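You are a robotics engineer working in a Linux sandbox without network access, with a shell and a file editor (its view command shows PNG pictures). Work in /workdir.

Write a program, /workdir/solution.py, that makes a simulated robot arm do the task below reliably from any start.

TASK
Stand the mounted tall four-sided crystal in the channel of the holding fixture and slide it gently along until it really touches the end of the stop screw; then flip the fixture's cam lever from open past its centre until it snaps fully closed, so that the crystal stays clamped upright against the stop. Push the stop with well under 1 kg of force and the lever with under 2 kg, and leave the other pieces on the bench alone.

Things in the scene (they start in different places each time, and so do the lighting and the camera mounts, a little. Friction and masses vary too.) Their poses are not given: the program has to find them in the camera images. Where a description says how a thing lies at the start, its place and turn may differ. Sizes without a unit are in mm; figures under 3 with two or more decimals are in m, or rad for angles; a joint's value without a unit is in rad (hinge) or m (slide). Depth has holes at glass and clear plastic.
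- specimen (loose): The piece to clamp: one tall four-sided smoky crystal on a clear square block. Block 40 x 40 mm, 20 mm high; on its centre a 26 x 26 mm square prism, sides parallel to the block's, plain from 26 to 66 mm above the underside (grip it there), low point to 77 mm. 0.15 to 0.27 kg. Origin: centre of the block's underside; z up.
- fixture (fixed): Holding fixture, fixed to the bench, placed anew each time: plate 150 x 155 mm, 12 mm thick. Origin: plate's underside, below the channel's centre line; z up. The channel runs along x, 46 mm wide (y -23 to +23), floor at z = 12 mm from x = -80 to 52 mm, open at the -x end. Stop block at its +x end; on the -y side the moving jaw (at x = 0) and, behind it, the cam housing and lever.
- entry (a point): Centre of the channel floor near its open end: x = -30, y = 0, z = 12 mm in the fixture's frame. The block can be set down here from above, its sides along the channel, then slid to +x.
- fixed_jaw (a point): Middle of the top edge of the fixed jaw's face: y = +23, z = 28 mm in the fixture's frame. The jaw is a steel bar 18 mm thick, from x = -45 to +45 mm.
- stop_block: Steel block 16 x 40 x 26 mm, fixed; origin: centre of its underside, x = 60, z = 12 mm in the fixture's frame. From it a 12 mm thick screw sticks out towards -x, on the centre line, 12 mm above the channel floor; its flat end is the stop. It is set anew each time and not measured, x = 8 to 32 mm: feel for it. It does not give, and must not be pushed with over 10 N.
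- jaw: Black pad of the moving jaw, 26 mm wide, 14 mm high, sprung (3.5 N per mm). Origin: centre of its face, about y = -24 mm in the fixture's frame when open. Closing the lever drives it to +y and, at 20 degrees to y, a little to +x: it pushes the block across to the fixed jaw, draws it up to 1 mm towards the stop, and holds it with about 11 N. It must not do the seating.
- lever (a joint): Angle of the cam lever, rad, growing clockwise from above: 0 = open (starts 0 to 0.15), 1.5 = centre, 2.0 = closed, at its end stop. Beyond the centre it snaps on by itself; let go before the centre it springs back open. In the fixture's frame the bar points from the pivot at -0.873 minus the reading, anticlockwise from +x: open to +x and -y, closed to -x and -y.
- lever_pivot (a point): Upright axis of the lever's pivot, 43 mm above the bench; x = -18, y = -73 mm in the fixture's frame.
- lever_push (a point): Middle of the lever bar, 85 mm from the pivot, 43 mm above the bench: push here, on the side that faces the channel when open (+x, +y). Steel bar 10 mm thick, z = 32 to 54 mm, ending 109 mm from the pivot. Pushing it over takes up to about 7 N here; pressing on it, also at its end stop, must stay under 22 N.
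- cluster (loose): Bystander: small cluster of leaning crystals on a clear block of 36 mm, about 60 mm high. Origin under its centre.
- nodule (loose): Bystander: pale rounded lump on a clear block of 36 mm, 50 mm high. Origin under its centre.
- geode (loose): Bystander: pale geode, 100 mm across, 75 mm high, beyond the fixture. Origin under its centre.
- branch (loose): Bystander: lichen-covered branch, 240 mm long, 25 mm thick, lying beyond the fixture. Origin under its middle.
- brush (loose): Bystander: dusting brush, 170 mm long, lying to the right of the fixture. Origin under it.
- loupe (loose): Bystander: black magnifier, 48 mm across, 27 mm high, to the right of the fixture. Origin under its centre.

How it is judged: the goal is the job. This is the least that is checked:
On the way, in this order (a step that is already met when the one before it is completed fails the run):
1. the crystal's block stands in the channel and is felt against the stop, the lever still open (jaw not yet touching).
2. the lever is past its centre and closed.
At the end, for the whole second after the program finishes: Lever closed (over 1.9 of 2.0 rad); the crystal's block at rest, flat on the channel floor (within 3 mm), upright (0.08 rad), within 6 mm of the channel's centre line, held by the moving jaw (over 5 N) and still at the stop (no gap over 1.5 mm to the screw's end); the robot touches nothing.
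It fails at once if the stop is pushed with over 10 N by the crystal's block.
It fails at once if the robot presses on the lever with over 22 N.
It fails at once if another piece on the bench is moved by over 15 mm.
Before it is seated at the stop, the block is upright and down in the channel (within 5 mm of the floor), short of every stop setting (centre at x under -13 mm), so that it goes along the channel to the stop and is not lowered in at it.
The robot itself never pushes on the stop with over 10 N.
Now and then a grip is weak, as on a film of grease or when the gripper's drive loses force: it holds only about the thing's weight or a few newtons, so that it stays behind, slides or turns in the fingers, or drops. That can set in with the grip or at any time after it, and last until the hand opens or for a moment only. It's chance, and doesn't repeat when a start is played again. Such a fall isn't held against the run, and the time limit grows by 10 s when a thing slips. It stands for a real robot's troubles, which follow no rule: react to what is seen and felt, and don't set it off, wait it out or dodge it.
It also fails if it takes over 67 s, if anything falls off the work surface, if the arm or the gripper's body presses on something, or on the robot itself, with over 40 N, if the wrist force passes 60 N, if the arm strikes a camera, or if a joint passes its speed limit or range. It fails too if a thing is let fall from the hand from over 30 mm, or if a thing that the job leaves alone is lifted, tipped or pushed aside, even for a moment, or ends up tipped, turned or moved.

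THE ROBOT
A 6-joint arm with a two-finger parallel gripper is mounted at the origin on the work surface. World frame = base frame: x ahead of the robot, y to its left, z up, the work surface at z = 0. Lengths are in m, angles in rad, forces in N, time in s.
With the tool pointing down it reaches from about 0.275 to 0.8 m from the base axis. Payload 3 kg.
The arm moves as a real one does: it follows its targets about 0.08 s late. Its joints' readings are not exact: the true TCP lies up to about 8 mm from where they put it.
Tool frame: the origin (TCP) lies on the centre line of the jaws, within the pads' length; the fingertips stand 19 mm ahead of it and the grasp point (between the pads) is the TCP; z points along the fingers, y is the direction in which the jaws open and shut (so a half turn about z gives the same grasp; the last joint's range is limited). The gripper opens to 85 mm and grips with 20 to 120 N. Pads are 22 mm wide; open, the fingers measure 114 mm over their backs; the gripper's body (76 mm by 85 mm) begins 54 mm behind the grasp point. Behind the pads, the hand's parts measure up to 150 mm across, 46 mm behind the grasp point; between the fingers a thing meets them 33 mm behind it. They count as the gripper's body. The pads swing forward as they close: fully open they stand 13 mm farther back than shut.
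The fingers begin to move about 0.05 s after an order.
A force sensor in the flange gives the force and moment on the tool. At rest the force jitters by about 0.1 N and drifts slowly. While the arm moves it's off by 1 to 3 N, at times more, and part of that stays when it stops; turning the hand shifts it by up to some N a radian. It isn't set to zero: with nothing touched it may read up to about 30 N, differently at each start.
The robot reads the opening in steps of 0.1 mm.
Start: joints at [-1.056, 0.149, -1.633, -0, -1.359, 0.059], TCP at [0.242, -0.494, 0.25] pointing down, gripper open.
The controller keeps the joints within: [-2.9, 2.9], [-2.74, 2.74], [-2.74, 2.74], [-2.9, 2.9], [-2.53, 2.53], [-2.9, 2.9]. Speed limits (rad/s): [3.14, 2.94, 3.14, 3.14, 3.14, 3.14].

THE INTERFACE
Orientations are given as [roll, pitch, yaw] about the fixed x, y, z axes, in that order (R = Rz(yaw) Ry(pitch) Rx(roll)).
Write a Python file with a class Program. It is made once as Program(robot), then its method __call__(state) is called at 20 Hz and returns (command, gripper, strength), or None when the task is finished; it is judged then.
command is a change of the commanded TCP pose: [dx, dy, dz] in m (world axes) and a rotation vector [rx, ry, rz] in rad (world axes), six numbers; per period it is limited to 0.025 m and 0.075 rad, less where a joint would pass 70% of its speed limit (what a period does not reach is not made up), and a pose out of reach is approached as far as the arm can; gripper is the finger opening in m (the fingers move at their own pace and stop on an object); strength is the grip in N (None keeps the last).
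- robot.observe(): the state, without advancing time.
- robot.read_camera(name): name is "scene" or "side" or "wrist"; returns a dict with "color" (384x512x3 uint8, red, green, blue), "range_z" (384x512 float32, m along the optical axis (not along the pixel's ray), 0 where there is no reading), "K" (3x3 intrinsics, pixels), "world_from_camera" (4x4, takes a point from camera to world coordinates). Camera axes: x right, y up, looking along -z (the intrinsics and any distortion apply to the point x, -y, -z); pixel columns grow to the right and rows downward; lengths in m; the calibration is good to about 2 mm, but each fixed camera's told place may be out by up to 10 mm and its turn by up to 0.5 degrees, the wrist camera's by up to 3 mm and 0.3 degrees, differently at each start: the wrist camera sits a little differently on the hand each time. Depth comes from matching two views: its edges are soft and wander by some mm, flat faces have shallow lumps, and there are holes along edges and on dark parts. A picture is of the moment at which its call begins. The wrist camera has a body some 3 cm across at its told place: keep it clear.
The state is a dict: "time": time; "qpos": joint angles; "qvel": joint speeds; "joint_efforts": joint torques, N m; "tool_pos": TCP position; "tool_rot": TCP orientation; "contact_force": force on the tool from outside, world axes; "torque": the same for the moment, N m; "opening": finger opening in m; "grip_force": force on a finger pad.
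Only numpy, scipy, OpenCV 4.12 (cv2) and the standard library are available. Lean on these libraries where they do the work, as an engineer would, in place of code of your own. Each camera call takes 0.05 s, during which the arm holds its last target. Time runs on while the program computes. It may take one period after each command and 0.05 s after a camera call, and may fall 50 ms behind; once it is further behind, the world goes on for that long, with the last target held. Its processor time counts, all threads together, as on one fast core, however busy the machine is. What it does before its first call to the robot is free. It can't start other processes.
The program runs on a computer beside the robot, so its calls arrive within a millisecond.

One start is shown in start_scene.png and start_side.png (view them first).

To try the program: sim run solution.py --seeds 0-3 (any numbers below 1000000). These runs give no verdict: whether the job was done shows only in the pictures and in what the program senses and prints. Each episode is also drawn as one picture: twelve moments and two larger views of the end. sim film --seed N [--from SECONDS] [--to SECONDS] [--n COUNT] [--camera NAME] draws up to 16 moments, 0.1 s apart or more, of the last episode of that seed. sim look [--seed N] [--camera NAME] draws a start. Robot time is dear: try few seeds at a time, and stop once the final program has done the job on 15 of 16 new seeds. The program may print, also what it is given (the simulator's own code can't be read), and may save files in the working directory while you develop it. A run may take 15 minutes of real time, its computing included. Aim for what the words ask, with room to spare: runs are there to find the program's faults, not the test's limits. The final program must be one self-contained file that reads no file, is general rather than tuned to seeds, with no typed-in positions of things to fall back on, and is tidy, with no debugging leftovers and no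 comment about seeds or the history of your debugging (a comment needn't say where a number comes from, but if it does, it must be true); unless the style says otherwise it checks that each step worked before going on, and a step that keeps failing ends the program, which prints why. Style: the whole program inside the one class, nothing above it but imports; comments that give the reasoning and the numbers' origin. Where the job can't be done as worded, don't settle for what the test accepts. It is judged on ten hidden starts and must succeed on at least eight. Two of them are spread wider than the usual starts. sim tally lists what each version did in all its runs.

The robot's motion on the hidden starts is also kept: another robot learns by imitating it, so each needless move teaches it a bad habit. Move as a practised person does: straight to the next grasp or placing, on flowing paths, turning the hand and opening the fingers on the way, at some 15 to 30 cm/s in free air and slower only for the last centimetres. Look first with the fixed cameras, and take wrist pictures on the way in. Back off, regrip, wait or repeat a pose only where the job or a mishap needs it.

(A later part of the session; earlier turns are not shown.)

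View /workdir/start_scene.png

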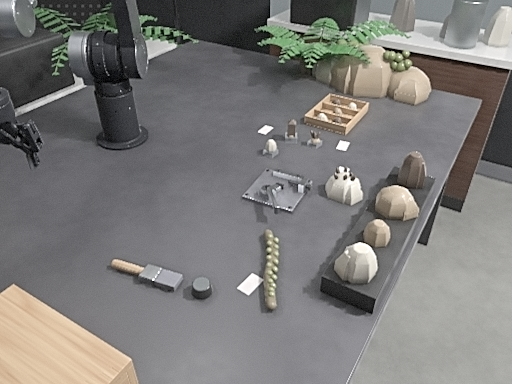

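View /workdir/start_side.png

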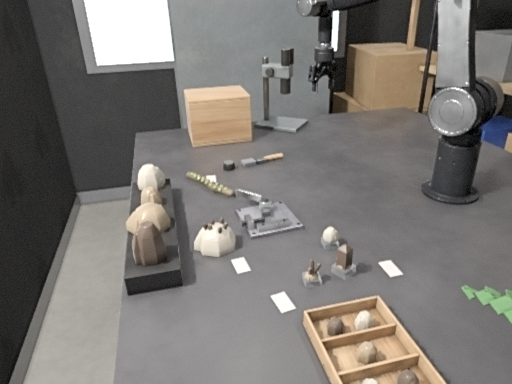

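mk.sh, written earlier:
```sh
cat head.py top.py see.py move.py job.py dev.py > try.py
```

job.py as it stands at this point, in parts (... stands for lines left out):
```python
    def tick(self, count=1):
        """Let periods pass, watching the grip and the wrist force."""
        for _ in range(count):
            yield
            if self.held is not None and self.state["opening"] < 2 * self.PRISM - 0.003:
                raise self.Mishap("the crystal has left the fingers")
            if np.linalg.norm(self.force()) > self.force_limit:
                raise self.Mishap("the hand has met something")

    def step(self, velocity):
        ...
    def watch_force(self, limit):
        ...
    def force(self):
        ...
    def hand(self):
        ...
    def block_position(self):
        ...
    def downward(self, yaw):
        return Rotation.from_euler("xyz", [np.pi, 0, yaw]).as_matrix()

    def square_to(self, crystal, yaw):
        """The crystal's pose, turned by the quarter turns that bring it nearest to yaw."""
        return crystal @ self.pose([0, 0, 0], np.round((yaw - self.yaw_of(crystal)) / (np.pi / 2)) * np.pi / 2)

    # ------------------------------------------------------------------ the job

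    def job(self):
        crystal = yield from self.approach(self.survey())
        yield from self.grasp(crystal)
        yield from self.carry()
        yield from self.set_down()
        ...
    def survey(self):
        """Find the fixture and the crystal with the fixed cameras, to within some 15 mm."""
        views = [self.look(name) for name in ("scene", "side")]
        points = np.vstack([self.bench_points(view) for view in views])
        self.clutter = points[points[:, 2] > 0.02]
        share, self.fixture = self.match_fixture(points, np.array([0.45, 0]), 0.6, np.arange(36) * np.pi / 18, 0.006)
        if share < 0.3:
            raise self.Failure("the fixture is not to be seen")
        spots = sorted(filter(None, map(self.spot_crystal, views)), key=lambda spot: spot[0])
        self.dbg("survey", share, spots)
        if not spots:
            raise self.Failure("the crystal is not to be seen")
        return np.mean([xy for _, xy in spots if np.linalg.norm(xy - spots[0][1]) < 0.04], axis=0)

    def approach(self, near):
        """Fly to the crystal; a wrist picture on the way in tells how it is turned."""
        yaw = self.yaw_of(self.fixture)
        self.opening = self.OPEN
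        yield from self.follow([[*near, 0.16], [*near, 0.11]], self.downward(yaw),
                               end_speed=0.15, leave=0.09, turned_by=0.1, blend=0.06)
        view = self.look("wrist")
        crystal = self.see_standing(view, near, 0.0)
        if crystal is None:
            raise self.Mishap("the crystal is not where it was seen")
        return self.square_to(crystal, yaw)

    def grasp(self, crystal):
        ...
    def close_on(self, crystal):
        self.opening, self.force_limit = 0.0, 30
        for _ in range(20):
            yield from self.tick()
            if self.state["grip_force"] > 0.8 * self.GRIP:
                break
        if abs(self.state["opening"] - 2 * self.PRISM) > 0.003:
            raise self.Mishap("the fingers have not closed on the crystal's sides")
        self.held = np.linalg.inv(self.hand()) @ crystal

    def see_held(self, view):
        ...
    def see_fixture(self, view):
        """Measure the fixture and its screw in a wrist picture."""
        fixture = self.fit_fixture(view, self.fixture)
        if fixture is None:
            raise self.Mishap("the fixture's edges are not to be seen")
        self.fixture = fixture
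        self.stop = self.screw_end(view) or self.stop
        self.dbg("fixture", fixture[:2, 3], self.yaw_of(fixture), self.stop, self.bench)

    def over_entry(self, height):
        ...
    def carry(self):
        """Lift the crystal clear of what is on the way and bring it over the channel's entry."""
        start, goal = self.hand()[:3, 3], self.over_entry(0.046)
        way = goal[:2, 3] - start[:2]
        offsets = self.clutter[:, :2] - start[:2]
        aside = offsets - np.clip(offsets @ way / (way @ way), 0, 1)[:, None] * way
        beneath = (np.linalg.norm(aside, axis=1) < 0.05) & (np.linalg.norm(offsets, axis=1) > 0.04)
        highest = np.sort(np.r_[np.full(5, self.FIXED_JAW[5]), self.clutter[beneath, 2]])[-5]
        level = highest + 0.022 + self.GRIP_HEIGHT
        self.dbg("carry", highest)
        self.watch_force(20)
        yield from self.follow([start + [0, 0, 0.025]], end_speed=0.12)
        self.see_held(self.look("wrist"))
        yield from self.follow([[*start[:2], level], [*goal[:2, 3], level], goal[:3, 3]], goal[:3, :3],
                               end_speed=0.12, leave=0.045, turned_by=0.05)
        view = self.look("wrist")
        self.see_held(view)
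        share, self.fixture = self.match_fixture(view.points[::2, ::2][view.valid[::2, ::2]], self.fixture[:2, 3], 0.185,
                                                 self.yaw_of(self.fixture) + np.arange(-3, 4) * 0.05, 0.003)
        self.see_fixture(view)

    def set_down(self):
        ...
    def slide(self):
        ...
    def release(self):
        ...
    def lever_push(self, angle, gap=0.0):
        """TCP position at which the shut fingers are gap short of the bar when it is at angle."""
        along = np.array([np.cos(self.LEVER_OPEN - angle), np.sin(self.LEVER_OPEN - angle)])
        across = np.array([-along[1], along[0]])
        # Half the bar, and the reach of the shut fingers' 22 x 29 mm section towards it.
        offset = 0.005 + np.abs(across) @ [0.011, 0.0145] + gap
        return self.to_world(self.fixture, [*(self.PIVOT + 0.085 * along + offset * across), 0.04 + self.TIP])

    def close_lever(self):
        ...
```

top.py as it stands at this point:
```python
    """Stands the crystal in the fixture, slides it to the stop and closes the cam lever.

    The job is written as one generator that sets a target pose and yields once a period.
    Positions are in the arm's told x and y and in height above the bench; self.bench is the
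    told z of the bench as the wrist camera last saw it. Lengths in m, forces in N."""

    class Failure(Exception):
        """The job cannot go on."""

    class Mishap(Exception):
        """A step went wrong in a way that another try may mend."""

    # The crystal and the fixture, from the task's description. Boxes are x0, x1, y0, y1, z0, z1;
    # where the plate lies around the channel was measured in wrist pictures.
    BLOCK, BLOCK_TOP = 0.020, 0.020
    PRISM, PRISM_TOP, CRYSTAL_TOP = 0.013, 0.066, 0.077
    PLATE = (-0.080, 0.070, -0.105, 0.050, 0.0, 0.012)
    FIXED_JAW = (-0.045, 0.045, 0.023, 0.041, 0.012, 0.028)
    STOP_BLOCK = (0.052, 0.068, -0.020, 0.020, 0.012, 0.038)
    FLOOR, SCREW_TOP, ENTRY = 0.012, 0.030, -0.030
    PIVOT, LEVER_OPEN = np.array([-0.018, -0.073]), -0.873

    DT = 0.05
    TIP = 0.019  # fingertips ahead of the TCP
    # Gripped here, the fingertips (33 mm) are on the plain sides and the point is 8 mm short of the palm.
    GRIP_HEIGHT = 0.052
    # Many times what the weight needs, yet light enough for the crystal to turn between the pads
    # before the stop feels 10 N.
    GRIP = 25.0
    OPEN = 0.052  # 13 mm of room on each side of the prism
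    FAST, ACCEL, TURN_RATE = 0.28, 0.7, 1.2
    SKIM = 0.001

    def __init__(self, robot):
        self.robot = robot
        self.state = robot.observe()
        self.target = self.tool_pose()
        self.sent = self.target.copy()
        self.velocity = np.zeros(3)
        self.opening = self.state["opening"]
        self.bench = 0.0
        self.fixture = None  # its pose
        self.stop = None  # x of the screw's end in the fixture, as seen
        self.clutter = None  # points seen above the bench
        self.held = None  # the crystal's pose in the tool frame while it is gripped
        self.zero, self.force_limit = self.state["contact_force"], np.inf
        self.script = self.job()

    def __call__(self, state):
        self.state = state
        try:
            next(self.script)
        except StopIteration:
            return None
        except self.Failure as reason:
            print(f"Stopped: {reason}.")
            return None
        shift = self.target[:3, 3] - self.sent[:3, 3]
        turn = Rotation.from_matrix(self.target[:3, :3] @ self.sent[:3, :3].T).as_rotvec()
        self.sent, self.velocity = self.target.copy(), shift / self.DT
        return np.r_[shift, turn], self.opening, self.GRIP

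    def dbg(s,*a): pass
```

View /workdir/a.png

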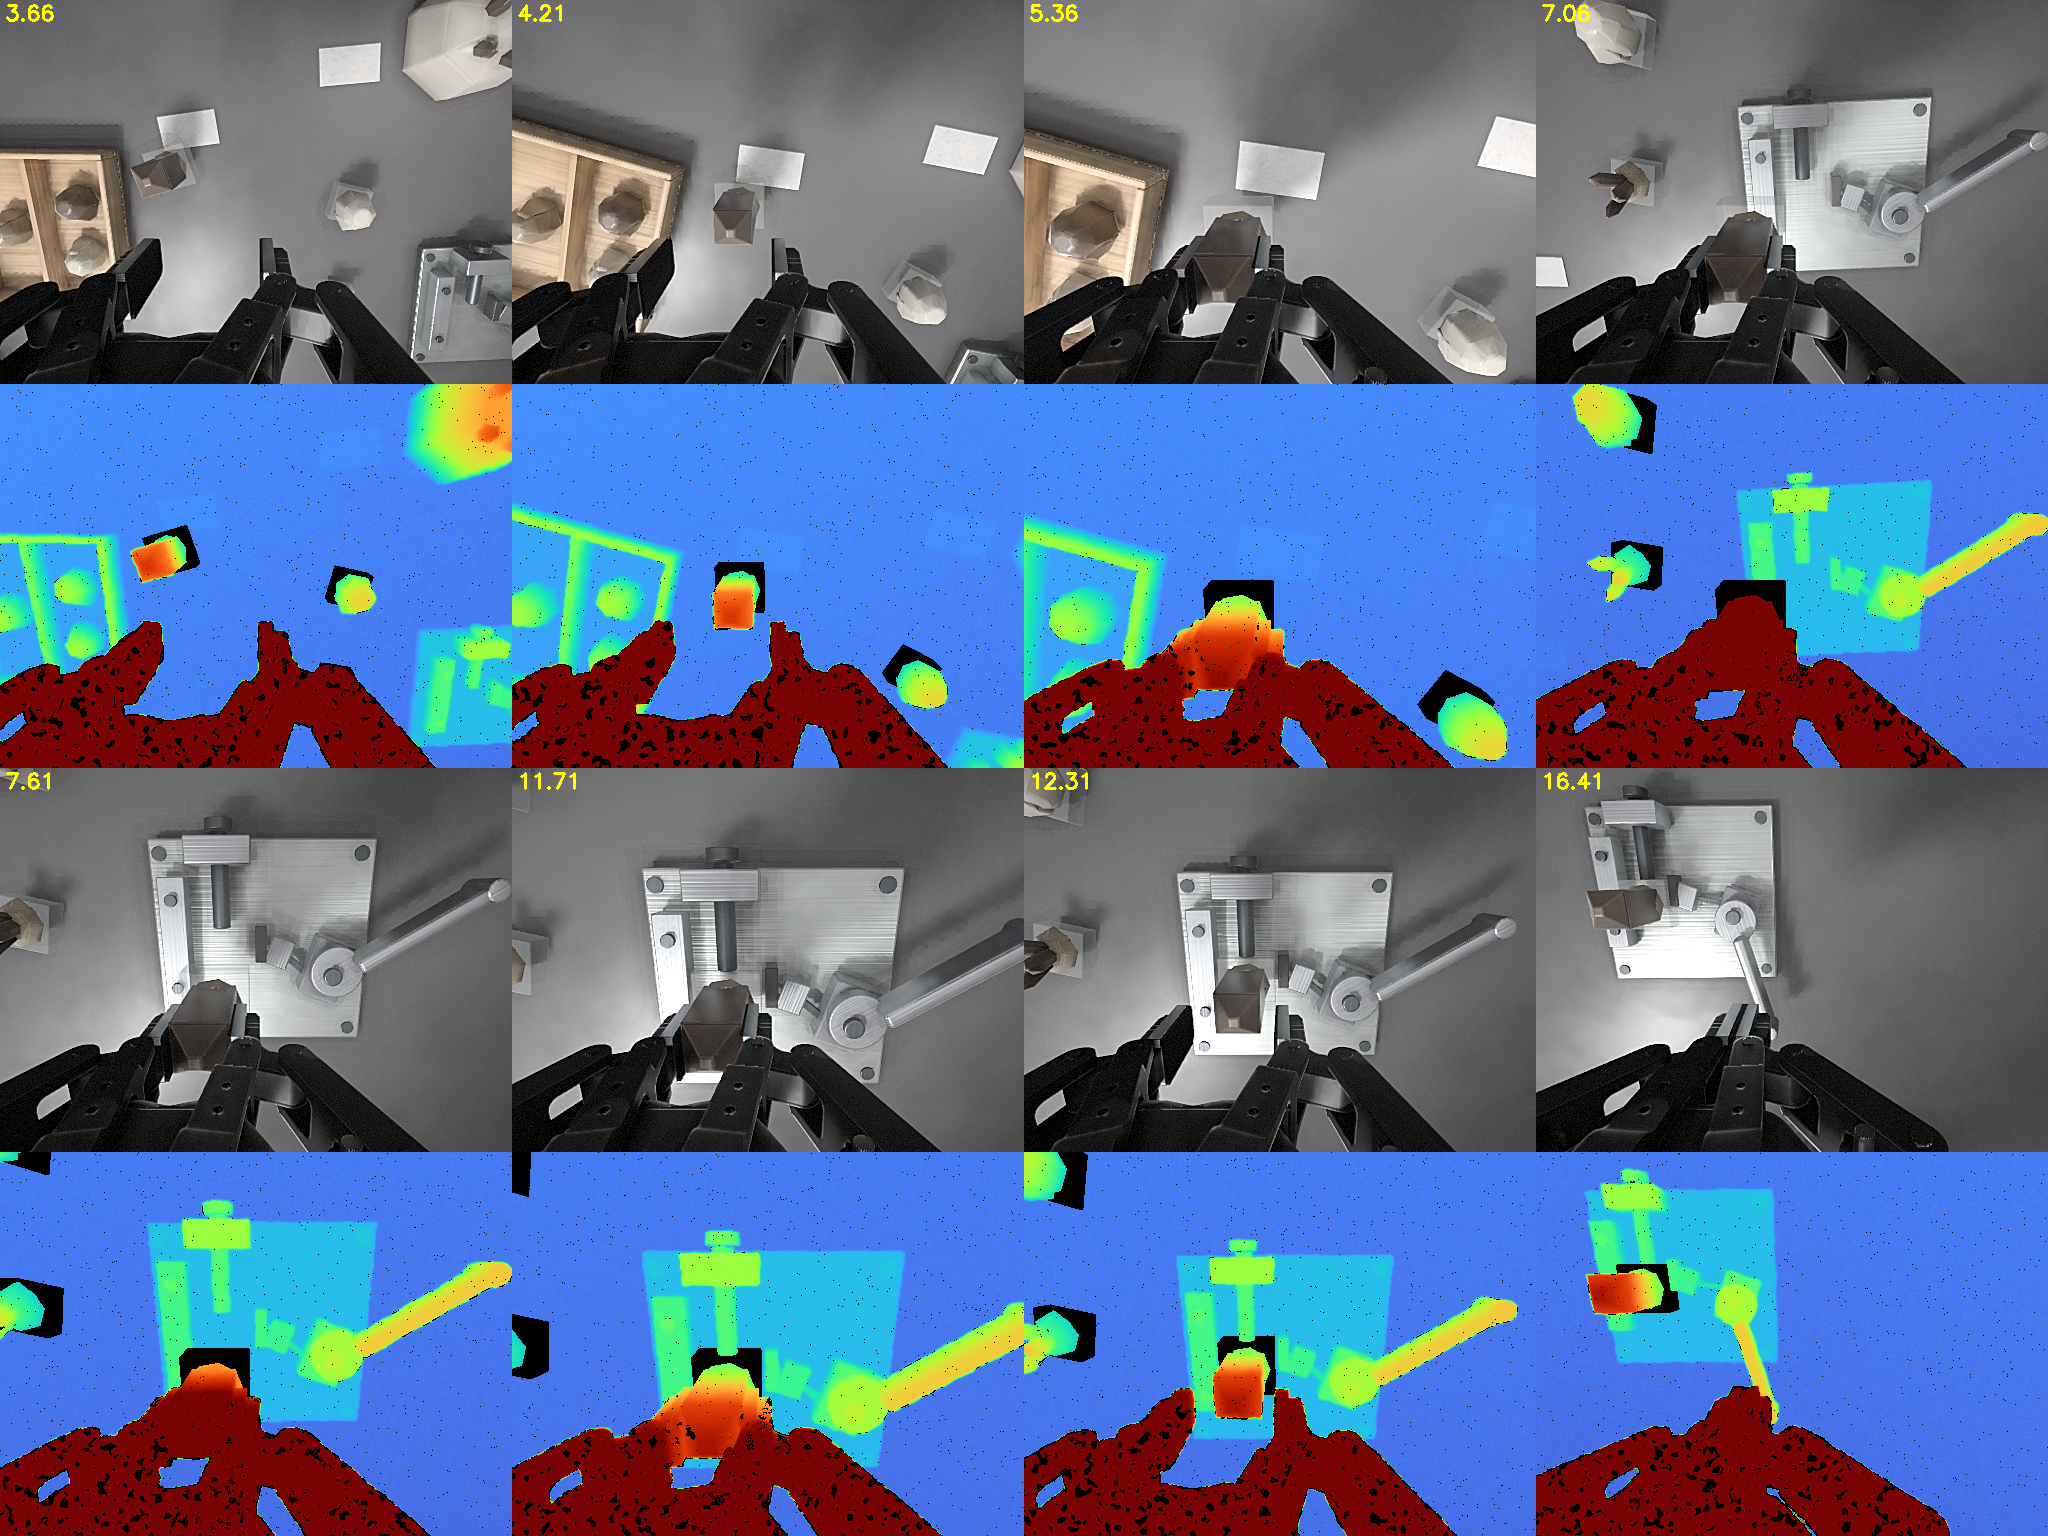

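```bash
cd /workdir; python3 - <<'E'
s=open('job.py').read()
pre=s[:s.index('    # ------------------------------------------------------------------ the job')]
open('helpers.py','w').write(pre)
t=open('top.py').read()
t=t.replace('''        shift = self.target[:3, 3] - self.sent[:3, 3]
        turn = Rotation.from_matrix(self.target[:3, :3] @ self.sent[:3, :3].T).as_rotvec()
        self.sent, self.velocity = self.target.copy(), shift / self.DT
''','''        # The arm does not make up what a period cannot reach, so a jump is paid out over several.
        shift = self.target[:3, 3] - self.sent[:3, 3]
        turn = Rotation.from_matrix(self.target[:3, :3] @ self.sent[:3, :3].T).as_rotvec()
        part = 1 / max(1, np.linalg.norm(shift) / 0.02, np.linalg.norm(turn) / 0.07)
        shift, turn = part * shift, part * turn
        self.sent = self.pose(self.sent[:3, 3] + shift, Rotation.from_rotvec(turn).as_matrix() @ self.sent[:3, :3])
        self.velocity = shift / self.DT
''').replace("SKIM = 0.001\n","SKIM = 0.001\n    ARM = 0.2\n")
open('top.py','w').write(t)
h=open('helpers.py').read()
h=h.replace('''                raise self.Mishap("the hand has met something")''','''                self.target, self.force_limit = self.tool_pose(), np.inf
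                raise self.Mishap("the hand has met something")''')
h=h.replace('''                raise self.Mishap("the crystal has left the fingers")''','''                self.held = None
                raise self.Mishap("the crystal has left the fingers")''')
open('helpers.py','w').write(h)
E
cat > job.py <<'E'
    # ------------------------------------------------------------------ the job

    def job(self):
        near = self.survey()
        yield from self.persist(lambda again: self.seat(near, again), tries=6)
        yield from self.persist(self.close_lever, tries=3)

    def persist(self, step, tries):
        """Run a step, and again after a mishap; one that keeps failing ends the job."""
        for attempt in range(tries):
            try:
                return (yield from step(attempt > 0))
            except self.Mishap as mishap:
                print(f"{self.state['time']:.1f} s: {mishap}.")
                self.dbg("MISHAP", mishap)
                reason = mishap
                self.velocity, self.force_limit = np.zeros(3), np.inf
        raise self.Failure(f"{reason}, and {tries} tries have not done it")

    def seat(self, near, again):
        """Bring the crystal from wherever it is to stand against the stop."""
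        if again:
            yield from self.recover()
        else:
            yield from self.grasp((yield from self.approach(near)))
        yield from self.carry()
        yield from self.set_in()
        yield from self.slide()
        yield from self.release()

    def survey(self):
        """Find the fixture and the crystal with the fixed cameras, to within some 15 mm."""
        views = [self.look(name) for name in ("scene", "side")]
        points = np.vstack([self.bench_points(view) for view in views])
        share, self.fixture = self.match_fixture(points, np.array([0.45, 0]), 0.6, np.arange(36) * np.pi / 18, 0.006)
        if share < 0.3:
            raise self.Failure("the fixture is not to be seen")
        near = self.agree_on_crystal(views)
        self.dbg("survey", share, near)
        if near is None:
            raise self.Failure("the crystal is not to be seen")
        self.clutter = points[(points[:, 2] > 0.02) & (np.linalg.norm(points[:, :2] - near, axis=1) > 0.04)]
        return near

    def agree_on_crystal(self, views):
        """The better of the fixed cameras' sightings, averaged with the other if they are of one thing."""
        spots = sorted(filter(None, map(self.spot_crystal, views)), key=lambda spot: spot[0])
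        self.dbg("spots", spots)
        return np.mean([xy for _, xy in spots if np.linalg.norm(xy - spots[0][1]) < 0.04], axis=0) if spots else None

    def approach(self, near):
        """Fly to the crystal; a wrist picture on the way in tells how it is turned."""
        self.opening = self.OPEN
        yield from self.follow([[*near, 0.16], [*near, 0.11]], self.downward(self.yaw_of(self.fixture)),
                               end_speed=0.15, leave=0.09, turned_by=0.1, blend=0.06)
        view = self.look("wrist")
        crystal = self.see_standing(view, near, 0.0)
        if crystal is None:
            raise self.Mishap("the crystal is not where it was seen")
        return self.choose_sides(view, crystal)

    def choose_sides(self, view, crystal):
        """Turn the crystal's frame so that y crosses the sides to grip: those that need least turning
        at the fixture, unless something stands where a finger would come down."""
        points = view.points[::2, ::2][view.valid[::2, ::2]]
        points = points[(points[:, 2] > crystal[2, 3] + 0.026) & (points[:, 2] < 0.095)]
        channel = self.yaw_of(self.fixture)
        nearest = self.square_to(crystal, channel)
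        other = self.square_to(crystal, self.yaw_of(nearest) - np.copysign(np.pi / 2, self.yaw_of(nearest) - channel))

        def in_the_way(T):
            # The open fingers' backs are 41 mm from the centre.
            x, y, _ = np.abs(self.to_local(T, points)).T
            return np.sum((x < 0.018) & (y > 0.026) & (y < 0.049))

        self.dbg("sides", in_the_way(nearest), in_the_way(other))
        return other if in_the_way(nearest) > in_the_way(other) + 15 else nearest

    def grasp(self, crystal):
        """Come down over the standing crystal, correcting by one more picture, and grip it."""
        self.opening = self.OPEN
        route = self.to_world(crystal, [[0, 0, 0.14], [0, 0, 0.108]])
        yield from self.follow(route, self.downward(self.yaw_of(crystal)), end_speed=0.08, turned_by=0.01)
        seen = self.see_standing(self.look("wrist"), crystal[:2, 3], crystal[2, 3])
        if seen is not None:
            crystal = self.square_to(seen, self.yaw_of(crystal))
        self.watch_force(12)
        route = self.to_world(crystal, [[0, 0, 0.09], [0, 0, self.GRIP_HEIGHT]])
        yield from self.follow(route, self.downward(self.yaw_of(crystal)), speed=0.15, turned_by=0.025)
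        yield from self.close_on(crystal)

    def close_on(self, crystal):
        self.opening = 0.0
        self.watch_force(30)
        for _ in range(16):
            before = self.state["opening"]
            yield from self.tick()
            if before - self.state["opening"] < 0.0005 and before < 2 * self.PRISM + 0.003:
                break
        if abs(self.state["opening"] - 2 * self.PRISM) > 0.003:
            raise self.Mishap("the fingers have not closed on the crystal's sides")
        self.held = np.linalg.inv(self.hand()) @ crystal
        self.gripped = self.held

    def see_held(self, view):
        """Measure the crystal in the fingers; returns whether its block has moved there since the grip."""
        fits = []
        for drop in (0, 0.01, 0.02):
            guess = view.tool @ self.held @ self.pose([0, 0, -drop], 0.0)
            evidence = self.crystal_evidence(view, self.to_world(guess, [0, 0, 0.035]), 0.06, guess[2, 3] + 0.005)
            fits.append(self.fit_crystal(view, evidence, guess, [0, 1, 2, 4]))
            if fits[-1][1] > 0.9 and fits[-1][2] > 40:
                break
        crystal, share, rim = max(fits, key=lambda fit: fit[1] + min(fit[2], 40) / 100)
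        self.dbg("held", (np.linalg.inv(view.tool) @ crystal)[:3, 3], (np.linalg.inv(view.tool) @ crystal)[0, 2], share, rim)
        if share < 0.6:
            raise self.Mishap("the crystal is not seen in the fingers")
        self.held = np.linalg.inv(view.tool) @ crystal
        return np.linalg.norm((self.held - self.gripped)[[0, 2], 3]) > self.SLIP

    def see_fixture(self, view):
        """Measure the fixture and its screw in a wrist picture."""
        fixture = self.fit_fixture(view, self.fixture)
        if fixture is None:
            raise self.Mishap("the fixture's edges are not to be seen")
        self.fixture = fixture
        self.stop = self.screw_end(view) or self.stop
        self.dbg("fixture", fixture[:2, 3], self.yaw_of(fixture), self.stop, self.bench)

    def placing(self, x, z):
        """The tool's pose that has the held block upright at (x, 0, z) in the fixture's frame."""
        return self.fixture @ self.pose([x, 0, z], 0.0) @ np.linalg.inv(self.held)

    def carry(self):
        """Lift the crystal clear of what is on the way and bring it over the channel's entry."""
        start, goal = self.hand()[:3, 3], self.placing(self.ENTRY, 0.046)
        way = goal[:2, 3] - start[:2]
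        offsets = self.clutter[:, :2] - start[:2]
        aside = offsets - np.clip(offsets @ way / (way @ way + 1e-9), 0, 1)[:, None] * way
        beneath = self.clutter[np.linalg.norm(aside, axis=1) < 0.05, 2]
        # The fifth highest point, since single ones are noise.
        highest = np.sort(np.r_[np.full(5, self.FIXED_JAW[5]), beneath])[-5]
        level = highest + 0.022 + self.GRIP_HEIGHT
        self.dbg("carry", highest)
        self.watch_force(20)
        yield from self.follow([start + [0, 0, 0.025]], end_speed=0.12)
        if self.see_held(self.look("wrist")):
            raise self.Mishap("the crystal stays behind in the fingers")
        yield from self.follow([[*start[:2], level], [*goal[:2, 3], level], goal[:3, 3]], goal[:3, :3],
                               end_speed=0.12, leave=0.045, turned_by=0.05)
        view = self.look("wrist")
        self.see_held(view)
        _, self.fixture = self.match_fixture(view.points[::2, ::2][view.valid[::2, ::2]], self.fixture[:2, 3], 0.185,
                                             self.yaw_of(self.fixture) + np.arange(-3, 4) * 0.05, 0.003)
        self.see_fixture(view)

    def set_in(self):
        """Lower the block into the channel. The last picture, just above the jaws, shows block and
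        channel together, so the errors of the arm and of the camera's mount drop out."""
        level = max(self.block_position()[2] - 0.01, 0.043)
        yield from self.follow([self.placing(self.ENTRY, z)[:3, 3] for z in (level, 0.035)], self.placing(0, 0)[:3, :3],
                               end_speed=0.05, turned_by=0.005)
        view = self.look("wrist")
        slipped = self.see_held(view)
        self.see_fixture(view)
        self.watch_force(6)
        route = [self.placing(self.ENTRY, z)[:3, 3] for z in (0.03, self.FLOOR + self.SKIM)]
        yield from self.follow(route, self.placing(0, 0)[:3, :3], speed=0.05, end_speed=0.015, turned_by=0.015)
        if slipped:
            raise self.Mishap("the crystal has slipped in the fingers")

    def slide(self):
        """Slide the block along the channel until the stop is felt, and stand it there."""
        # Where the screw was seen only says where to slow down; unseen, it may be anywhere from 8 mm on.
        expected = (self.stop or 0.008) - self.BLOCK
        self.watch_force(12)
        moments, speed, pictured = [], 0.0, -np.inf
        while True:
            x, y, z = self.block_position()
            moments.append(self.state["torque"] @ self.fixture[:3, 1] / self.ARM)
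            free = np.median(moments[-20:])
            push = moments[-1] - free
            self.dbg("slide", self.block_position() * 1000, (expected - x) * 1000, push, self.force())
            if push > 1.8 and (x > expected - 0.0025):
                break
            if x > 0.032 - self.BLOCK + 0.003:
                raise self.Mishap("the stop is not felt")
            if (push > 0.5 and x < expected - 0.0025 or x > expected + 0.0015) and x > pictured + 0.002:
                pictured = x
                if self.see_held(self.look("wrist")):
                    raise self.Mishap("the crystal turns in the fingers")
            speed = min(speed + 0.004, np.clip(2.5 * (expected - x - 0.001), 0.003, 0.025))
            yield from self.step([speed, 0, 0.005 * (self.force()[2] > 4)])
        self.watch_force(20)
        for _ in range(20):
            push = self.state["torque"] @ self.fixture[:3, 1] / self.ARM - free
            self.dbg("seat", self.block_position() * 1000, push, self.force())
            if self.force()[2] > 1.5 + max(push - 2, 0) or self.block_position()[2] < self.FLOOR:
                break
            yield from self.step([np.clip(0.0015 * (3 - push), -0.002, 0.003), 0, -0.004])

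    def let_go(self):
        self.held, self.opening, self.force_limit = None, 0.044, np.inf
        for _ in range(10):
            yield from self.tick()
            if self.state["opening"] > 0.03:
                break

    def release(self):
        """Let go and, rising, see that the crystal stands at the stop."""
        seated = self.block_position()
        yield from self.let_go()
        here = self.target[:2, 3]
        yield from self.follow([[*here, 0.11]], end_speed=0.15)
        view = self.look("wrist")
        crystal = self.see_standing(view, here, self.FLOOR)
        if crystal is None:
            raise self.Mishap("the crystal does not stand in the channel")
        x, y, _ = self.to_local(self.fixture, crystal[:3, 3])
        self.dbg("released", x, y, seated, self.stop - self.BLOCK, self.yaw_of(self.square_to(crystal, self.yaw_of(self.fixture))) - self.yaw_of(self.fixture))
        if x < seated[0] - 0.002:
            raise self.Mishap("the crystal has come off the stop")

    def recover(self):
        """After a mishap, have the crystal in a fresh grip."""
        if self.held is not None:
            crystal = self.hand() @ self.held
            x, y, _ = self.block_position()
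            ground = self.FLOOR if abs(y) < 0.004 and -0.06 < x < 0.02 else 0.0
            if crystal[2, 3] > ground + 0.014:
                return
            self.watch_force(20)
            while self.force()[2] < 2 and (self.hand() @ self.held)[2, 3] > ground + 0.0005:
                yield from self.step([0, 0, -0.012])
            yield from self.let_go()
            yield from self.tick(4)
            seen = self.see_standing(self.look("wrist"), crystal[:2, 3], ground)
            if seen is not None:
                crystal = self.square_to(seen, self.yaw_of(crystal))
                yield from self.follow([self.to_world(crystal, [0, 0, self.GRIP_HEIGHT])],
                                       self.downward(self.yaw_of(crystal)), speed=0.08)
                yield from self.close_on(crystal)
                return
        yield from self.let_go()
        here = self.hand()[:2, 3]
        yield from self.follow([[*here, 0.17]])
        yield from self.tick(3)
        view = self.look("wrist")
        for ground in (0.0, self.FLOOR):
            for d in ([0, 0], [0, .04], [0, -.04], [.04, 0], [-.04, 0], [0, .08]):
                crystal = self.see_standing(view, here + d, ground)
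                if crystal is not None:
                    yield from self.grasp(self.choose_sides(view, crystal))
                    return
        raise self.Failure("the crystal is lost")

    def lever_push(self, angle, gap=0.0):
        """TCP position at which the shut fingers are gap short of the bar when it is at angle."""
        along = np.array([np.cos(self.LEVER_OPEN - angle), np.sin(self.LEVER_OPEN - angle)])
        across = np.array([-along[1], along[0]])
        # Half the bar, and the reach of the shut fingers' 22 x 29 mm section towards it.
        offset = 0.005 + np.abs(across) @ [0.011, 0.0145] + gap
        return self.to_world(self.fixture, [*(self.PIVOT + 0.085 * along + offset * across), 0.04 + self.TIP])

    def close_lever(self, again):
        here, start = self.target[:2, 3].copy(), self.lever_push(0, 0.013)
        yield from self.follow([[*here, 0.128], [*start[:2], 0.128], start], self.downward(self.yaw_of(self.fixture)),
                               end_speed=self.FAST, leave=0.16, turned_by=0.16, blend=0.025)
        self.opening = 0.0
        self.watch_force(17)
        yield from self.follow([[*start[:2], 0.128], start, self.lever_push(0)], end_speed=0.05)
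        yield from self.follow([self.lever_push(a) for a in np.linspace(0.1, 1.72, 17)], speed=0.09)
        end = self.lever_push(1.72)
        yield from self.follow([[*end[:2], 0.1], self.to_world(self.fixture, [-0.06, -0.1, 0.15])])
        view = self.look("wrist")
        self.dbg("lever", self.lever_angle(view))
        crystal = self.see_standing(view, self.to_world(self.fixture, [self.stop - self.BLOCK, 0, 0])[:2], self.FLOOR)
        self.dbg("end", crystal is not None and self.to_local(self.fixture, crystal[:3, 3]))
        print("end", self.lever_angle(view), crystal is not None and self.to_local(self.fixture, crystal[:3, 3]), self.stop - self.BLOCK)
E
sed -i 's/^    ARM = 0.2/    ARM = 0.2\n    SLIP = 0.0025/' top.py
echo 'cat head.py top.py see.py move.py helpers.py job.py dev.py > try.py' > mk.sh
sh mk.sh; rm d/r_*; sim run try.py --seeds 2-4; cat d/r_*.txt | cut -c1-130
```

```text
seed 2: ran (18.44 s, 0.14 s of it while the program computed)
  peaks (forces smoothed over 0.04 s; joint_speed as a share of its limit): {'wrist_N': 24.84, 'joint_speed': 0.19}
  printed:
    6.9 s: the hand has met something.
    9.0 s: the hand has met something.
    11.0 s: the hand has met something.
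    13.1 s: the hand has met something.
    15.1 s: the hand has met something.
    17.1 s: the hand has met something.
    Stopped: the hand has met something, and 6 tries have not done it.
    id 324
seed 3: ran (18.04 s, 0.14 s of it while the program computed)
  peaks (forces smoothed over 0.04 s; joint_speed as a share of its limit): {'wrist_N': 24.95, 'joint_speed': 0.22}
  printed:
    7.8 s: the hand has met something.
    9.8 s: the hand has met something.
    11.7 s: the hand has met something.
    13.7 s: the hand has met something.
    15.6 s: the hand has met something.
    16.7 s: the crystal stays behind in the fingers.
    Stopped: the crystal stays behind in the fingers, and 6 tries have not done it.
    id 3821
seed 4: ran (18.69 s, 0.14 s of it while the program computed)
  peaks (forces smoothed over 0.04 s; joint_speed as a share of its limit): {'wrist_N': 24.24, 'joint_speed': 0.22}
  printed:
    7.5 s: the hand has met something.
    9.6 s: the hand has met something.
    11.5 s: the hand has met something.
    13.5 s: the hand has met something.
    15.4 s: the hand has met something.
    17.4 s: the hand has met something.
    Stopped: the hand has met something, and 6 tries have not done it.
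    id 9683
seed 2 drawn, picture: /workdir/pics/film_15_2.png
seed 3 drawn, picture: /workdir/pics/film_15_3.png
seed 4 drawn, picture: /workdir/pics/film_15_4.png
3 run
0.00 spots [(np.float64(0.6957301436958456), array([0.6309, 0.1006], dtype=float32)), (np.float64(0.7858072156491487), array([0.61
0.00 survey 0.5206 [0.6233 0.091 ]
2.79 standing 1.0000 128 409 128
2.79 sides 1 0
3.29 standing 0.9955 133 476 140
4.19 carry 0.0334
4.49 held [0.0012 0.0017 0.0516] 0.0009 1.0000 148
5.64 held [0.0012 0.0017 0.0516] -0.0003 0.9976 148
5.64 fixture [ 0.5306 -0.1397] -0.0480 0.0227 0.0050
6.14 held [0.0012 0.0017 0.0515] -0.0005 1.0000 148
6.14 fixture [ 0.5312 -0.1399] -0.0503 0.0227 0.0049
6.69 slide [-30.0898  -0.8271  14.6913] 32.8398 0.0000 [0. 0. 0.]
6.74 slide [-30.2707  -0.7929  13.2692] 33.0207 0.0063 [0.5009 0.3217 0.3301]
6.79 slide [-30.4067  -0.7829  12.7891] 33.1567 0.0359 [0.4521 0.3895 0.7264]
6.84 slide [-30.4932  -0.7636  12.6263] 33.2432 -0.0414 [0.4183 0.308  1.1991]
6.89 slide [-30.6174  -0.7518  12.3736] 33.3674 -0.0383 [0.704  0.2519 1.5828]
6.94 MISHAP the hand has met something
7.24 standing 1.0000 165 407 185
7.69 carry 0.0330
7.99 held [0.0017 0.0018 0.0519] -0.0046 0.9940 147
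7.99 held [0.0033 0.0021 0.0453] -0.0092 1.0000 146
7.99 fixture [ 0.5313 -0.14  ] -0.0478 0.0232 0.0048
8.29 held [0.0017 0.0018 0.0518] -0.0052 1.0000 146
8.29 fixture [ 0.5314 -0.1398] -0.0488 0.0227 0.0049
8.74 slide [-28.1887  -1.468   16.4363] 30.9387 0.0000 [0. 0. 0.]
8.79 slide [-29.0881  -1.3177  14.3381] 31.8381 0.0622 [-0.3911 -0.4753  0.8973]
8.84 slide [-29.6371  -1.2363  13.4968] 32.3871 0.0326 [-0.8705 -0.1637  1.2981]
8.89 slide [-29.7209  -1.2213  13.3116] 32.4709 -0.0546 [-0.5295  0.1029  1.3456]
8.94 slide [-29.8348  -1.2068  13.0721] 32.5848 -0.0474 [-0.369   0.0235  1.2019]
8.99 slide [-30.1178  -1.1581  12.4975] 32.8678 -0.0494 [-0.812   0.0795  1.7876]
9.04 MISHAP the hand has met something
9.34 standing 1.0000 162 402 189
9.74 carry 0.0330
9.99 held [0.0008 0.0018 0.0508] -0.0047 1.0000 144
9.99 held [-0.0007  0.0016  0.0444] -0.0006 1.0000 145
9.99 fixture [ 0.5315 -0.1401] -0.0499 0.0227 0.0049
10.24 held [0.0008 0.0018 0.0508] -0.0059 1.0000 149
10.24 fixture [ 0.5315 -0.1399] -0.0501 0.0227 0.0049
10.69 slide [-26.8776  -1.5963  17.4433] 29.6276 0.0000 [0. 0. 0.]
10.74 slide [-27.6605  -1.4781  15.2894] 30.4105 0.0559 [-0.8323 -0.6342 -1.0382]
10.79 slide [-28.5653  -1.3225  14.1582] 31.3153 0.1843 [-1.5111 -0.9135 -0.6207]
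10.84 slide [-28.7752  -1.2957  13.8648] 31.5252 -0.0700 [-0.9655 -1.2466 -0.1589]
10.89 slide [-28.9049  -1.2819  13.6079] 31.6549 0.0000 [-0.8147 -1.1574  0.2586]
10.94 slide [-29.197   -1.2316  13.0337] 31.9470 -0.0045 [-0.9003 -1.1697 -0.1015]
10.99 slide [-29.6723  -1.161   12.0957] 32.4223 0.0000 [-0.3544 -1.2478 -0.0367]
11.04 MISHAP the hand has met something
11.34 standing 1.0000 157 412 185
11.79 carry 0.0330
12.09 held [0.     0.0018 0.052 ] 0.0020 1.0000 147
12.09 held [0.0015 0.002  0.046 ] -0.0031 1.0000 146
12.09 fixture [ 0.5315 -0.14  ] -0.0490 0.0227 0.0049
12.39 held [0.0001 0.0018 0.052 ] 0.0009 0.9945 147
12.39 fixture [ 0.5313 -0.1399] -0.0499 0.0227 0.0049
12.84 slide [-30.116   -1.7023  15.051 ] 32.8660 0.0000 [0. 0. 0.]
12.89 slide [-30.2626  -1.2882  13.5035] 33.0126 0.0081 [-0.3244  0.1647 -0.5666]
12.94 slide [-30.3228  -0.937   12.9864] 33.0728 -0.0577 [ 0.0004 -0.7913  0.1682]
12.99 slide [-30.3384  -0.63    12.8254] 33.0884 -0.0223 [ 0.2648 -0.7149  0.2762]
13.04 slide [-30.4165  -0.3483  12.554 ] 33.1665 0.0044 [ 0.2652 -0.4625 -0.0445]
13.09 slide [-30.6747  -0.0848  11.9458] 33.4247 -0.0209 [ 0.1743 -0.5039  0.1496]
13.14 MISHAP the hand has met something
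13.44 standing 1.0000 149 407 174
13.79 carry 0.0319
14.04 held [0.0011 0.0018 0.0507] -0.0008 1.0000 150
14.04 held [-0.0006  0.0016  0.0444] 0.0016 1.0000 149
14.04 fixture [ 0.5314 -0.1399] -0.0491 0.0232 0.0049
14.29 held [0.0012 0.0019 0.0504] -0.0046 1.0000 147
14.29 fixture [ 0.5314 -0.1398] -0.0516 0.0227 0.0049
14.74 slide [-26.5831  -0.5493  17.6681] 29.3331 0.0000 [0. 0. 0.]
14.79 slide [-27.3902  -0.4285  15.3909] 30.1402 0.0563 [-0.8703 -0.4504 -0.5962]
14.84 slide [-28.3119  -0.2856  14.1801] 31.0619 0.2158 [-0.7523 -0.4014 -0.8572]
14.89 slide [-28.5504  -0.2556  13.8533] 31.3004 -0.0940 [-0.1215 -0.0378  0.0628]
14.94 slide [-28.6756  -0.2315  13.592 ] 31.4256 0.0000 [-0.0172 -0.4234  0.0049]
14.99 slide [-28.9499  -0.1893  13.0441] 31.6999 0.0005 [-0.4524 -0.195   0.2782]
15.04 slide [-29.419   -0.1272  12.1118] 32.1690 0.0443 [-0.4492 -0.1878  0.3316]
15.09 MISHAP the hand has met something
15.39 standing 1.0000 160 413 195
15.84 carry 0.0330
16.14 held [0.0005 0.0017 0.0515] 0.0032 1.0000 147
16.14 held [0.0019 0.002  0.0455] -0.0035 1.0000 148
16.14 fixture [ 0.5316 -0.1399] -0.0520 0.0227 0.0049
16.44 held [0.0006 0.0018 0.0513] 0.0003 0.9973 147
16.44 fixture [ 0.5314 -0.1399] -0.0516 0.0232 0.0049
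16.89 slide [-30.0427  -1.6245  15.2669] 33.2927 0.0000 [0. 0. 0.]
16.94 slide [-30.2913  -1.5826  13.5651] 33.5413 0.0466 [ 0.2986  0.4677 -0.2091]
16.99 slide [-30.4704  -1.5601  12.9691] 33.7204 0.0000 [ 0.7485  0.3635 -0.3306]
17.04 slide [-30.5533  -1.5345  12.7891] 33.8033 -0.0451 [ 0.6928  0.4011 -0.3783]
17.09 slide [-30.6747  -1.4654  12.5264] 33.9247 0.0016 [ 0.5163  0.3028 -0.076 ]
17.14 MISHAP the hand has met something
0.00 spots [(np.float64(0.17431849324461168), array([0.5339, 0.2978], dtype=float32)), (np.float64(1.1186516546941065), array([0.5
0.00 survey 0.6241 [0.5321 0.2865]
3.29 standing 0.9978 127 486 184
3.29 sides 3 0
3.84 standing 1.0000 137 460 231
4.79 carry 0.0457
5.09 held [0.0006 0.0012 0.0513] 0.0060 1.0000 72
6.54 held [0.0006 0.0011 0.0514] 0.0059 1.0000 145
6.54 fixture [ 0.5221 -0.0071] -0.1569 0.0227 0.0058
7.04 held [0.0006 0.0011 0.0514] 0.0064 0.9972 145
7.04 fixture [ 0.5228 -0.007 ] -0.1564 0.0227 0.0058
7.59 slide [-29.9232  -0.5861  14.5712] 32.6732 0.0000 [0. 0. 0.]
7.64 slide [-30.0988  -0.6155  13.2656] 32.8488 0.0328 [-0.3507  0.1698 -0.2506]
7.69 slide [-30.2209  -0.6446  12.8339] 32.9709 0.0000 [-0.1733  0.4012  0.2739]
7.74 slide [-30.3002  -0.6668  12.6701] 33.0502 -0.0071 [0.1279 0.3372 0.4832]
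7.79 slide [-30.4443  -0.7015  12.3982] 33.1943 -0.0557 [-0.1169  0.4277  0.4073]
7.84 MISHAP the hand has met something
8.14 standing 1.0000 163 412 178
8.49 carry 0.0306
8.79 held [0.0006 0.001  0.0513] 0.0027 1.0000 145
8.79 held [0.0021 0.0005 0.0449] -0.0040 0.9946 144
8.79 fixture [ 0.523  -0.0071] -0.1568 0.0227 0.0058
9.09 held [0.0007 0.0011 0.0512] -0.0009 1.0000 145
9.09 fixture [ 0.5229 -0.007 ] -0.1585 0.0232 0.0058
9.54 slide [-28.8549  -0.4304  15.5553] 32.1049 0.0000 [0. 0. 0.]
9.59 slide [-29.4928  -0.2865  13.8043] 32.7428 0.0375 [-0.6837 -0.1479 -0.1357]
9.64 slide [-29.791   -0.1419  13.2089] 33.0410 0.0000 [-0.4525  0.4231 -0.1388]
9.69 slide [-29.8855  -0.0624  13.0554] 33.1355 -0.0547 [-0.1091  0.1637  0.1786]
9.74 slide [-30.0125  -0.0701  12.8035] 33.2625 -0.0618 [ 0.0968 -0.1019  0.3618]
9.79 MISHAP the hand has met something
10.09 standing 1.0000 155 413 169
10.44 carry 0.0304
10.69 held [0.0008 0.0011 0.0506] 0.0020 1.0000 138
10.69 held [-0.0007  0.0015  0.0442] 0.0022 1.0000 144
10.69 fixture [ 0.5229 -0.007 ] -0.1597 0.0232 0.0058
10.94 held [0.0009 0.0012 0.0503] -0.0013 1.0000 145
10.94 fixture [ 0.5229 -0.0069] -0.1578 0.0227 0.0059
11.39 slide [-27.9376   0.2071  16.7707] 30.6876 0.0000 [0. 0. 0.]
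11.44 slide [-28.8334   0.0154  14.4013] 31.5834 0.0533 [-0.4423  0.7051 -0.6026]
11.49 slide [-29.4391  -0.119   13.4001] 32.1891 0.1172 [-0.6192  0.2081 -0.2934]
11.54 slide [-29.5324  -0.1388  13.1835] 32.2824 -0.0440 [-0.1993  0.337   0.17  ]
11.59 slide [-29.6535  -0.1692  12.9499] 32.4035 -0.0246 [-0.193   0.3965  0.2216]
11.64 slide [-29.9248  -0.2304  12.4201] 32.6748 -0.0936 [0.1539 0.4595 0.4851]
11.69 MISHAP the hand has met something
11.99 standing 0.9864 158 406 162
12.39 carry 0.0304
12.69 held [0.0013 0.0011 0.0511] -0.0032 1.0000 147
12.69 held [0.0026 0.0009 0.0452] -0.0071 1.0000 146
12.69 fixture [ 0.5228 -0.0071] -0.1594 0.0230 0.0058
12.99 held [0.0014 0.0011 0.051 ] -0.0050 1.0000 146
12.99 fixture [ 0.5227 -0.0071] -0.1576 0.0232 0.0058
13.44 slide [-27.2473  -1.0377  16.6792] 30.4973 0.0000 [0. 0. 0.]
13.49 slide [-28.2139  -1.2445  14.6055] 31.4639 0.0377 [ 0.5174  0.1972 -0.2814]
13.54 slide [-28.88    -1.3927  13.7133] 32.1300 0.0838 [-0.5424 -0.0279 -0.5168]
13.59 slide [-28.9754  -1.4136  13.5299] 32.2254 -0.0394 [ 0.2337 -0.0423 -0.3107]
13.64 slide [-29.0979  -1.4497  13.2847] 32.3479 -0.0544 [0.5843 0.3501 0.5917]
13.69 slide [-29.4005  -1.5114  12.7146] 32.6505 -0.0330 [-0.0055 -0.1396  0.8041]
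13.74 MISHAP the hand has met something
14.04 standing 1.0000 170 409 174
14.39 carry 0.0304
14.64 held [0.0014 0.0012 0.0508] -0.0032 1.0000 145
14.64 held [0.0001 0.0015 0.0441] -0.0004 1.0000 141
14.64 fixture [ 0.5228 -0.007 ] -0.1587 0.0232 0.0058
14.89 held [0.0015 0.0012 0.0505] -0.0055 1.0000 146
14.89 fixture [ 0.5228 -0.007 ] -0.1568 0.0227 0.0059
15.34 slide [-27.0558  -0.6416  17.1179] 29.8058 0.0000 [0. 0. 0.]
15.39 slide [-28.0717  -0.8184  14.7801] 30.8217 0.0153 [ 0.1595  0.0111 -0.3286]
15.44 slide [-28.8685  -0.9952  13.7078] 31.6185 0.2751 [-0.527  -1.1962 -0.5814]
15.49 slide [-28.997   -1.024   13.4829] 31.7470 0.0208 [ 0.0111 -0.6594 -0.1911]
15.54 slide [-29.1193  -1.0485  13.2409] 31.8693 0.0000 [ 0.3937 -0.5426  0.1188]
15.59 slide [-29.4118  -1.1171  12.6895] 32.1618 -0.0277 [-0.152  -0.5537  0.1912]
15.64 MISHAP the hand has met something
15.94 standing 1.0000 159 404 171
16.39 carry 0.0304
16.69 held [0.0018 0.0012 0.0542] -0.0114 0.9885 148
16.69 MISHAP the crystal stays behind in the fingers
0.00 spots [(np.float64(0.5535327177874896), array([0.5141, 0.2449], dtype=float32)), (np.float64(0.7665250518105247), array([0.50
0.00 survey 0.4950 [0.5077 0.2397]
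3.09 standing 0.9976 130 449 179
3.09 sides 5 0
3.64 standing 1.0000 132 456 194
4.54 carry 0.0310
4.84 held [0.0011 0.0013 0.0521] 0.0005 1.0000 69
6.24 held [0.001  0.0012 0.0521] 0.0033 1.0000 140
6.24 fixture [ 0.4672 -0.0608] -0.0268 0.0177 0.0024
6.69 held [0.001  0.0012 0.0521] 0.0028 1.0000 137
6.69 fixture [ 0.4675 -0.0609] -0.0283 0.0177 0.0024
7.24 slide [-29.9338  -0.1275  14.9057] 27.6838 0.0000 [0. 0. 0.]
7.29 slide [-30.1315  -0.1224  13.3424] 27.8815 -0.0277 [ 0.7715 -0.0689 -0.0905]
7.34 slide [-30.2985  -0.1169  12.8017] 28.0485 0.0000 [0.5053 0.4479 0.434 ]
7.39 slide [-30.4048  -0.1109  12.6303] 28.1548 -0.0738 [0.5852 0.1098 0.1715]
7.44 slide [-30.5433  -0.1093  12.3952] 28.2933 -0.0385 [0.1878 0.0072 0.0637]
7.49 slide [-30.8611  -0.0941  11.8656] 28.6111 0.0011 [0.0773 0.0383 0.1522]
7.54 MISHAP the hand has met something
7.84 standing 1.0000 156 410 168
8.19 carry 0.0300
8.49 held [0.0011 0.0013 0.0518] -0.0030 1.0000 141
8.49 held [0.0031 0.0013 0.0457] -0.0078 1.0000 138
8.49 fixture [ 0.4676 -0.0609] -0.0285 0.0177 0.0023
8.79 held [0.0011 0.0013 0.0518] -0.0040 1.0000 141
8.79 fixture [ 0.4676 -0.0609] -0.0279 0.0177 0.0024
9.24 slide [-27.5693  -1.5654  16.8047] 25.3193 0.0000 [0. 0. 0.]
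9.29 slide [-28.5738  -1.5265  14.5724] 26.3238 0.0460 [-0.7152  0.1063 -0.3513]
9.34 slide [-29.3214  -1.4972  13.6109] 27.0714 0.1507 [-1.1482  0.1334  0.3271]
9.39 slide [-29.4468  -1.489   13.4167] 27.1968 -0.0255 [-0.7164  0.226   0.5507]
9.44 slide [-29.5753  -1.4699  13.193 ] 27.3253 0.0000 [-0.5618 -0.0268  0.707 ]
9.49 slide [-29.8547  -1.1518  12.6799] 27.6047 -0.0468 [-0.5676  0.4553  0.8859]
9.54 slide [-30.3503  -0.8205  11.8025] 28.1003 -0.0209 [-1.1482  0.5198  2.5087]
9.59 MISHAP the hand has met something
9.89 standing 1.0000 152 402 170
10.24 carry 0.0300
10.54 held [0.0011 0.0013 0.0519] -0.0022 1.0000 138
10.54 held [0.0025 0.0013 0.0461] -0.0059 1.0000 139
10.54 fixture [ 0.4676 -0.0608] -0.0292 0.0177 0.0023
10.79 held [0.0011 0.0013 0.0518] -0.0042 1.0000 139
10.79 fixture [ 0.4675 -0.0608] -0.0298 0.0177 0.0024
11.24 slide [-28.9874  -0.8072  16.0494] 26.7374 0.0000 [0. 0. 0.]
11.29 slide [-29.5551  -0.7802  13.9744] 27.3051 -0.0443 [ 0.673   0.1711 -0.2513]
11.34 slide [-29.9111  -0.7694  13.2036] 27.6611 0.0347 [0.3558 0.0286 0.3792]
11.39 slide [-30.0232  -0.7746  13.0099] 27.7732 -0.0370 [0.5979 0.2325 0.5371]
11.44 slide [-30.1661  -0.7691  12.7779] 27.9161 -0.0597 [0.749  0.3202 0.862 ]
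11.49 slide [-30.4773  -0.7532  12.2565] 28.2273 -0.0904 [1.263  0.1052 0.5857]
11.54 MISHAP the hand has met something
11.84 standing 1.0000 157 411 163
12.19 carry 0.0300
12.49 held [0.0005 0.0012 0.0515] 0.0036 1.0000 135
12.49 held [0.002  0.0013 0.0458] -0.0024 1.0000 134
12.49 fixture [ 0.4674 -0.0609] -0.0282 0.0182 0.0023
12.74 held [0.0006 0.0012 0.0514] 0.0030 1.0000 134
12.74 fixture [ 0.4674 -0.0609] -0.0299 0.0182 0.0024
13.19 slide [-29.2735  -1.2125  15.7685] 27.5235 0.0000 [0. 0. 0.]
13.24 slide [-29.685   -1.199   13.8554] 27.9350 -0.0256 [ 0.1019  0.0434 -0.1289]
13.29 slide [-29.9851  -1.1894  13.1571] 28.2351 -0.0150 [0.5752 0.2374 0.1776]
13.34 slide [-30.0898  -1.1898  12.9763] 28.3398 -0.1018 [0.3637 0.0136 0.8485]
13.39 slide [-30.2252  -1.1804  12.7454] 28.4752 -0.1556 [0.6356 0.2518 0.7599]
13.44 slide [-30.542   -1.1654  12.2216] 28.7920 -0.0562 [0.7542 0.1425 0.9631]
13.49 MISHAP the hand has met something
13.79 standing 1.0000 162 410 167
14.19 carry 0.0300
14.44 held [0.0005 0.0012 0.0515] 0.0008 1.0000 138
14.44 held [0.001  0.0012 0.044 ] -0.0013 1.0000 125
14.44 fixture [ 0.4677 -0.0609] -0.0287 0.0177 0.0023
14.69 held [0.0006 0.0013 0.0512] -0.0024 1.0000 139
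14.69 fixture [ 0.4675 -0.0607] -0.0288 0.0182 0.0024
15.14 slide [-29.5007  -1.354   15.5095] 27.7507 0.0000 [0. 0. 0.]
15.19 slide [-29.9446  -1.3388  13.6752] 28.1946 0.0087 [-0.1845 -0.2153  0.4203]
15.24 slide [-30.181   -1.327   13.0411] 28.4310 -0.1007 [-0.1593 -0.2981  0.9927]
15.29 slide [-30.2669  -1.319   12.8885] 28.5169 -0.0545 [-0.2193 -0.0636  1.1888]
15.34 slide [-30.4153  -1.3224  12.6521] 28.6653 0.0000 [ 0.1695 -0.3253  1.6915]
15.39 slide [-30.7335  -1.3078  12.1225] 28.9835 0.0837 [ 0.0172 -0.419   1.8912]
15.44 MISHAP the hand has met something
15.74 standing 1.0000 159 402 164
16.09 carry 0.0300
16.39 held [0.0012 0.0013 0.0514] -0.0003 1.0000 141
16.39 held [0.0026 0.0013 0.0458] -0.0038 1.0000 140
16.39 fixture [ 0.4675 -0.0609] -0.0277 0.0177 0.0023
16.64 held [0.0012 0.0013 0.0515] -0.0005 1.0000 137
16.64 fixture [ 0.4674 -0.0608] -0.0294 0.0182 0.0024
17.09 slide [-28.1217  -1.2759  16.5539] 26.3717 0.0000 [0. 0. 0.]
17.14 slide [-29.0094  -1.2492  14.3284] 27.2594 -0.0128 [-0.3292 -0.2813 -0.1343]
17.19 slide [-29.584   -1.2237  13.4325] 27.8340 0.1167 [-0.3991 -0.5609  0.1113]
17.24 slide [-29.6829  -1.2247  13.2488] 27.9329 -0.0492 [ 0.236  -0.6195  0.4442]
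17.29 slide [-29.8208  -1.2215  13.0204] 28.0708 -0.0989 [-0.0912 -0.5238  0.8761]
17.34 slide [-30.1336  -1.2093  12.4988] 28.3836 -0.1761 [ 0.0944 -0.0384  0.7525]
17.39 MISHAP the hand has met something
```

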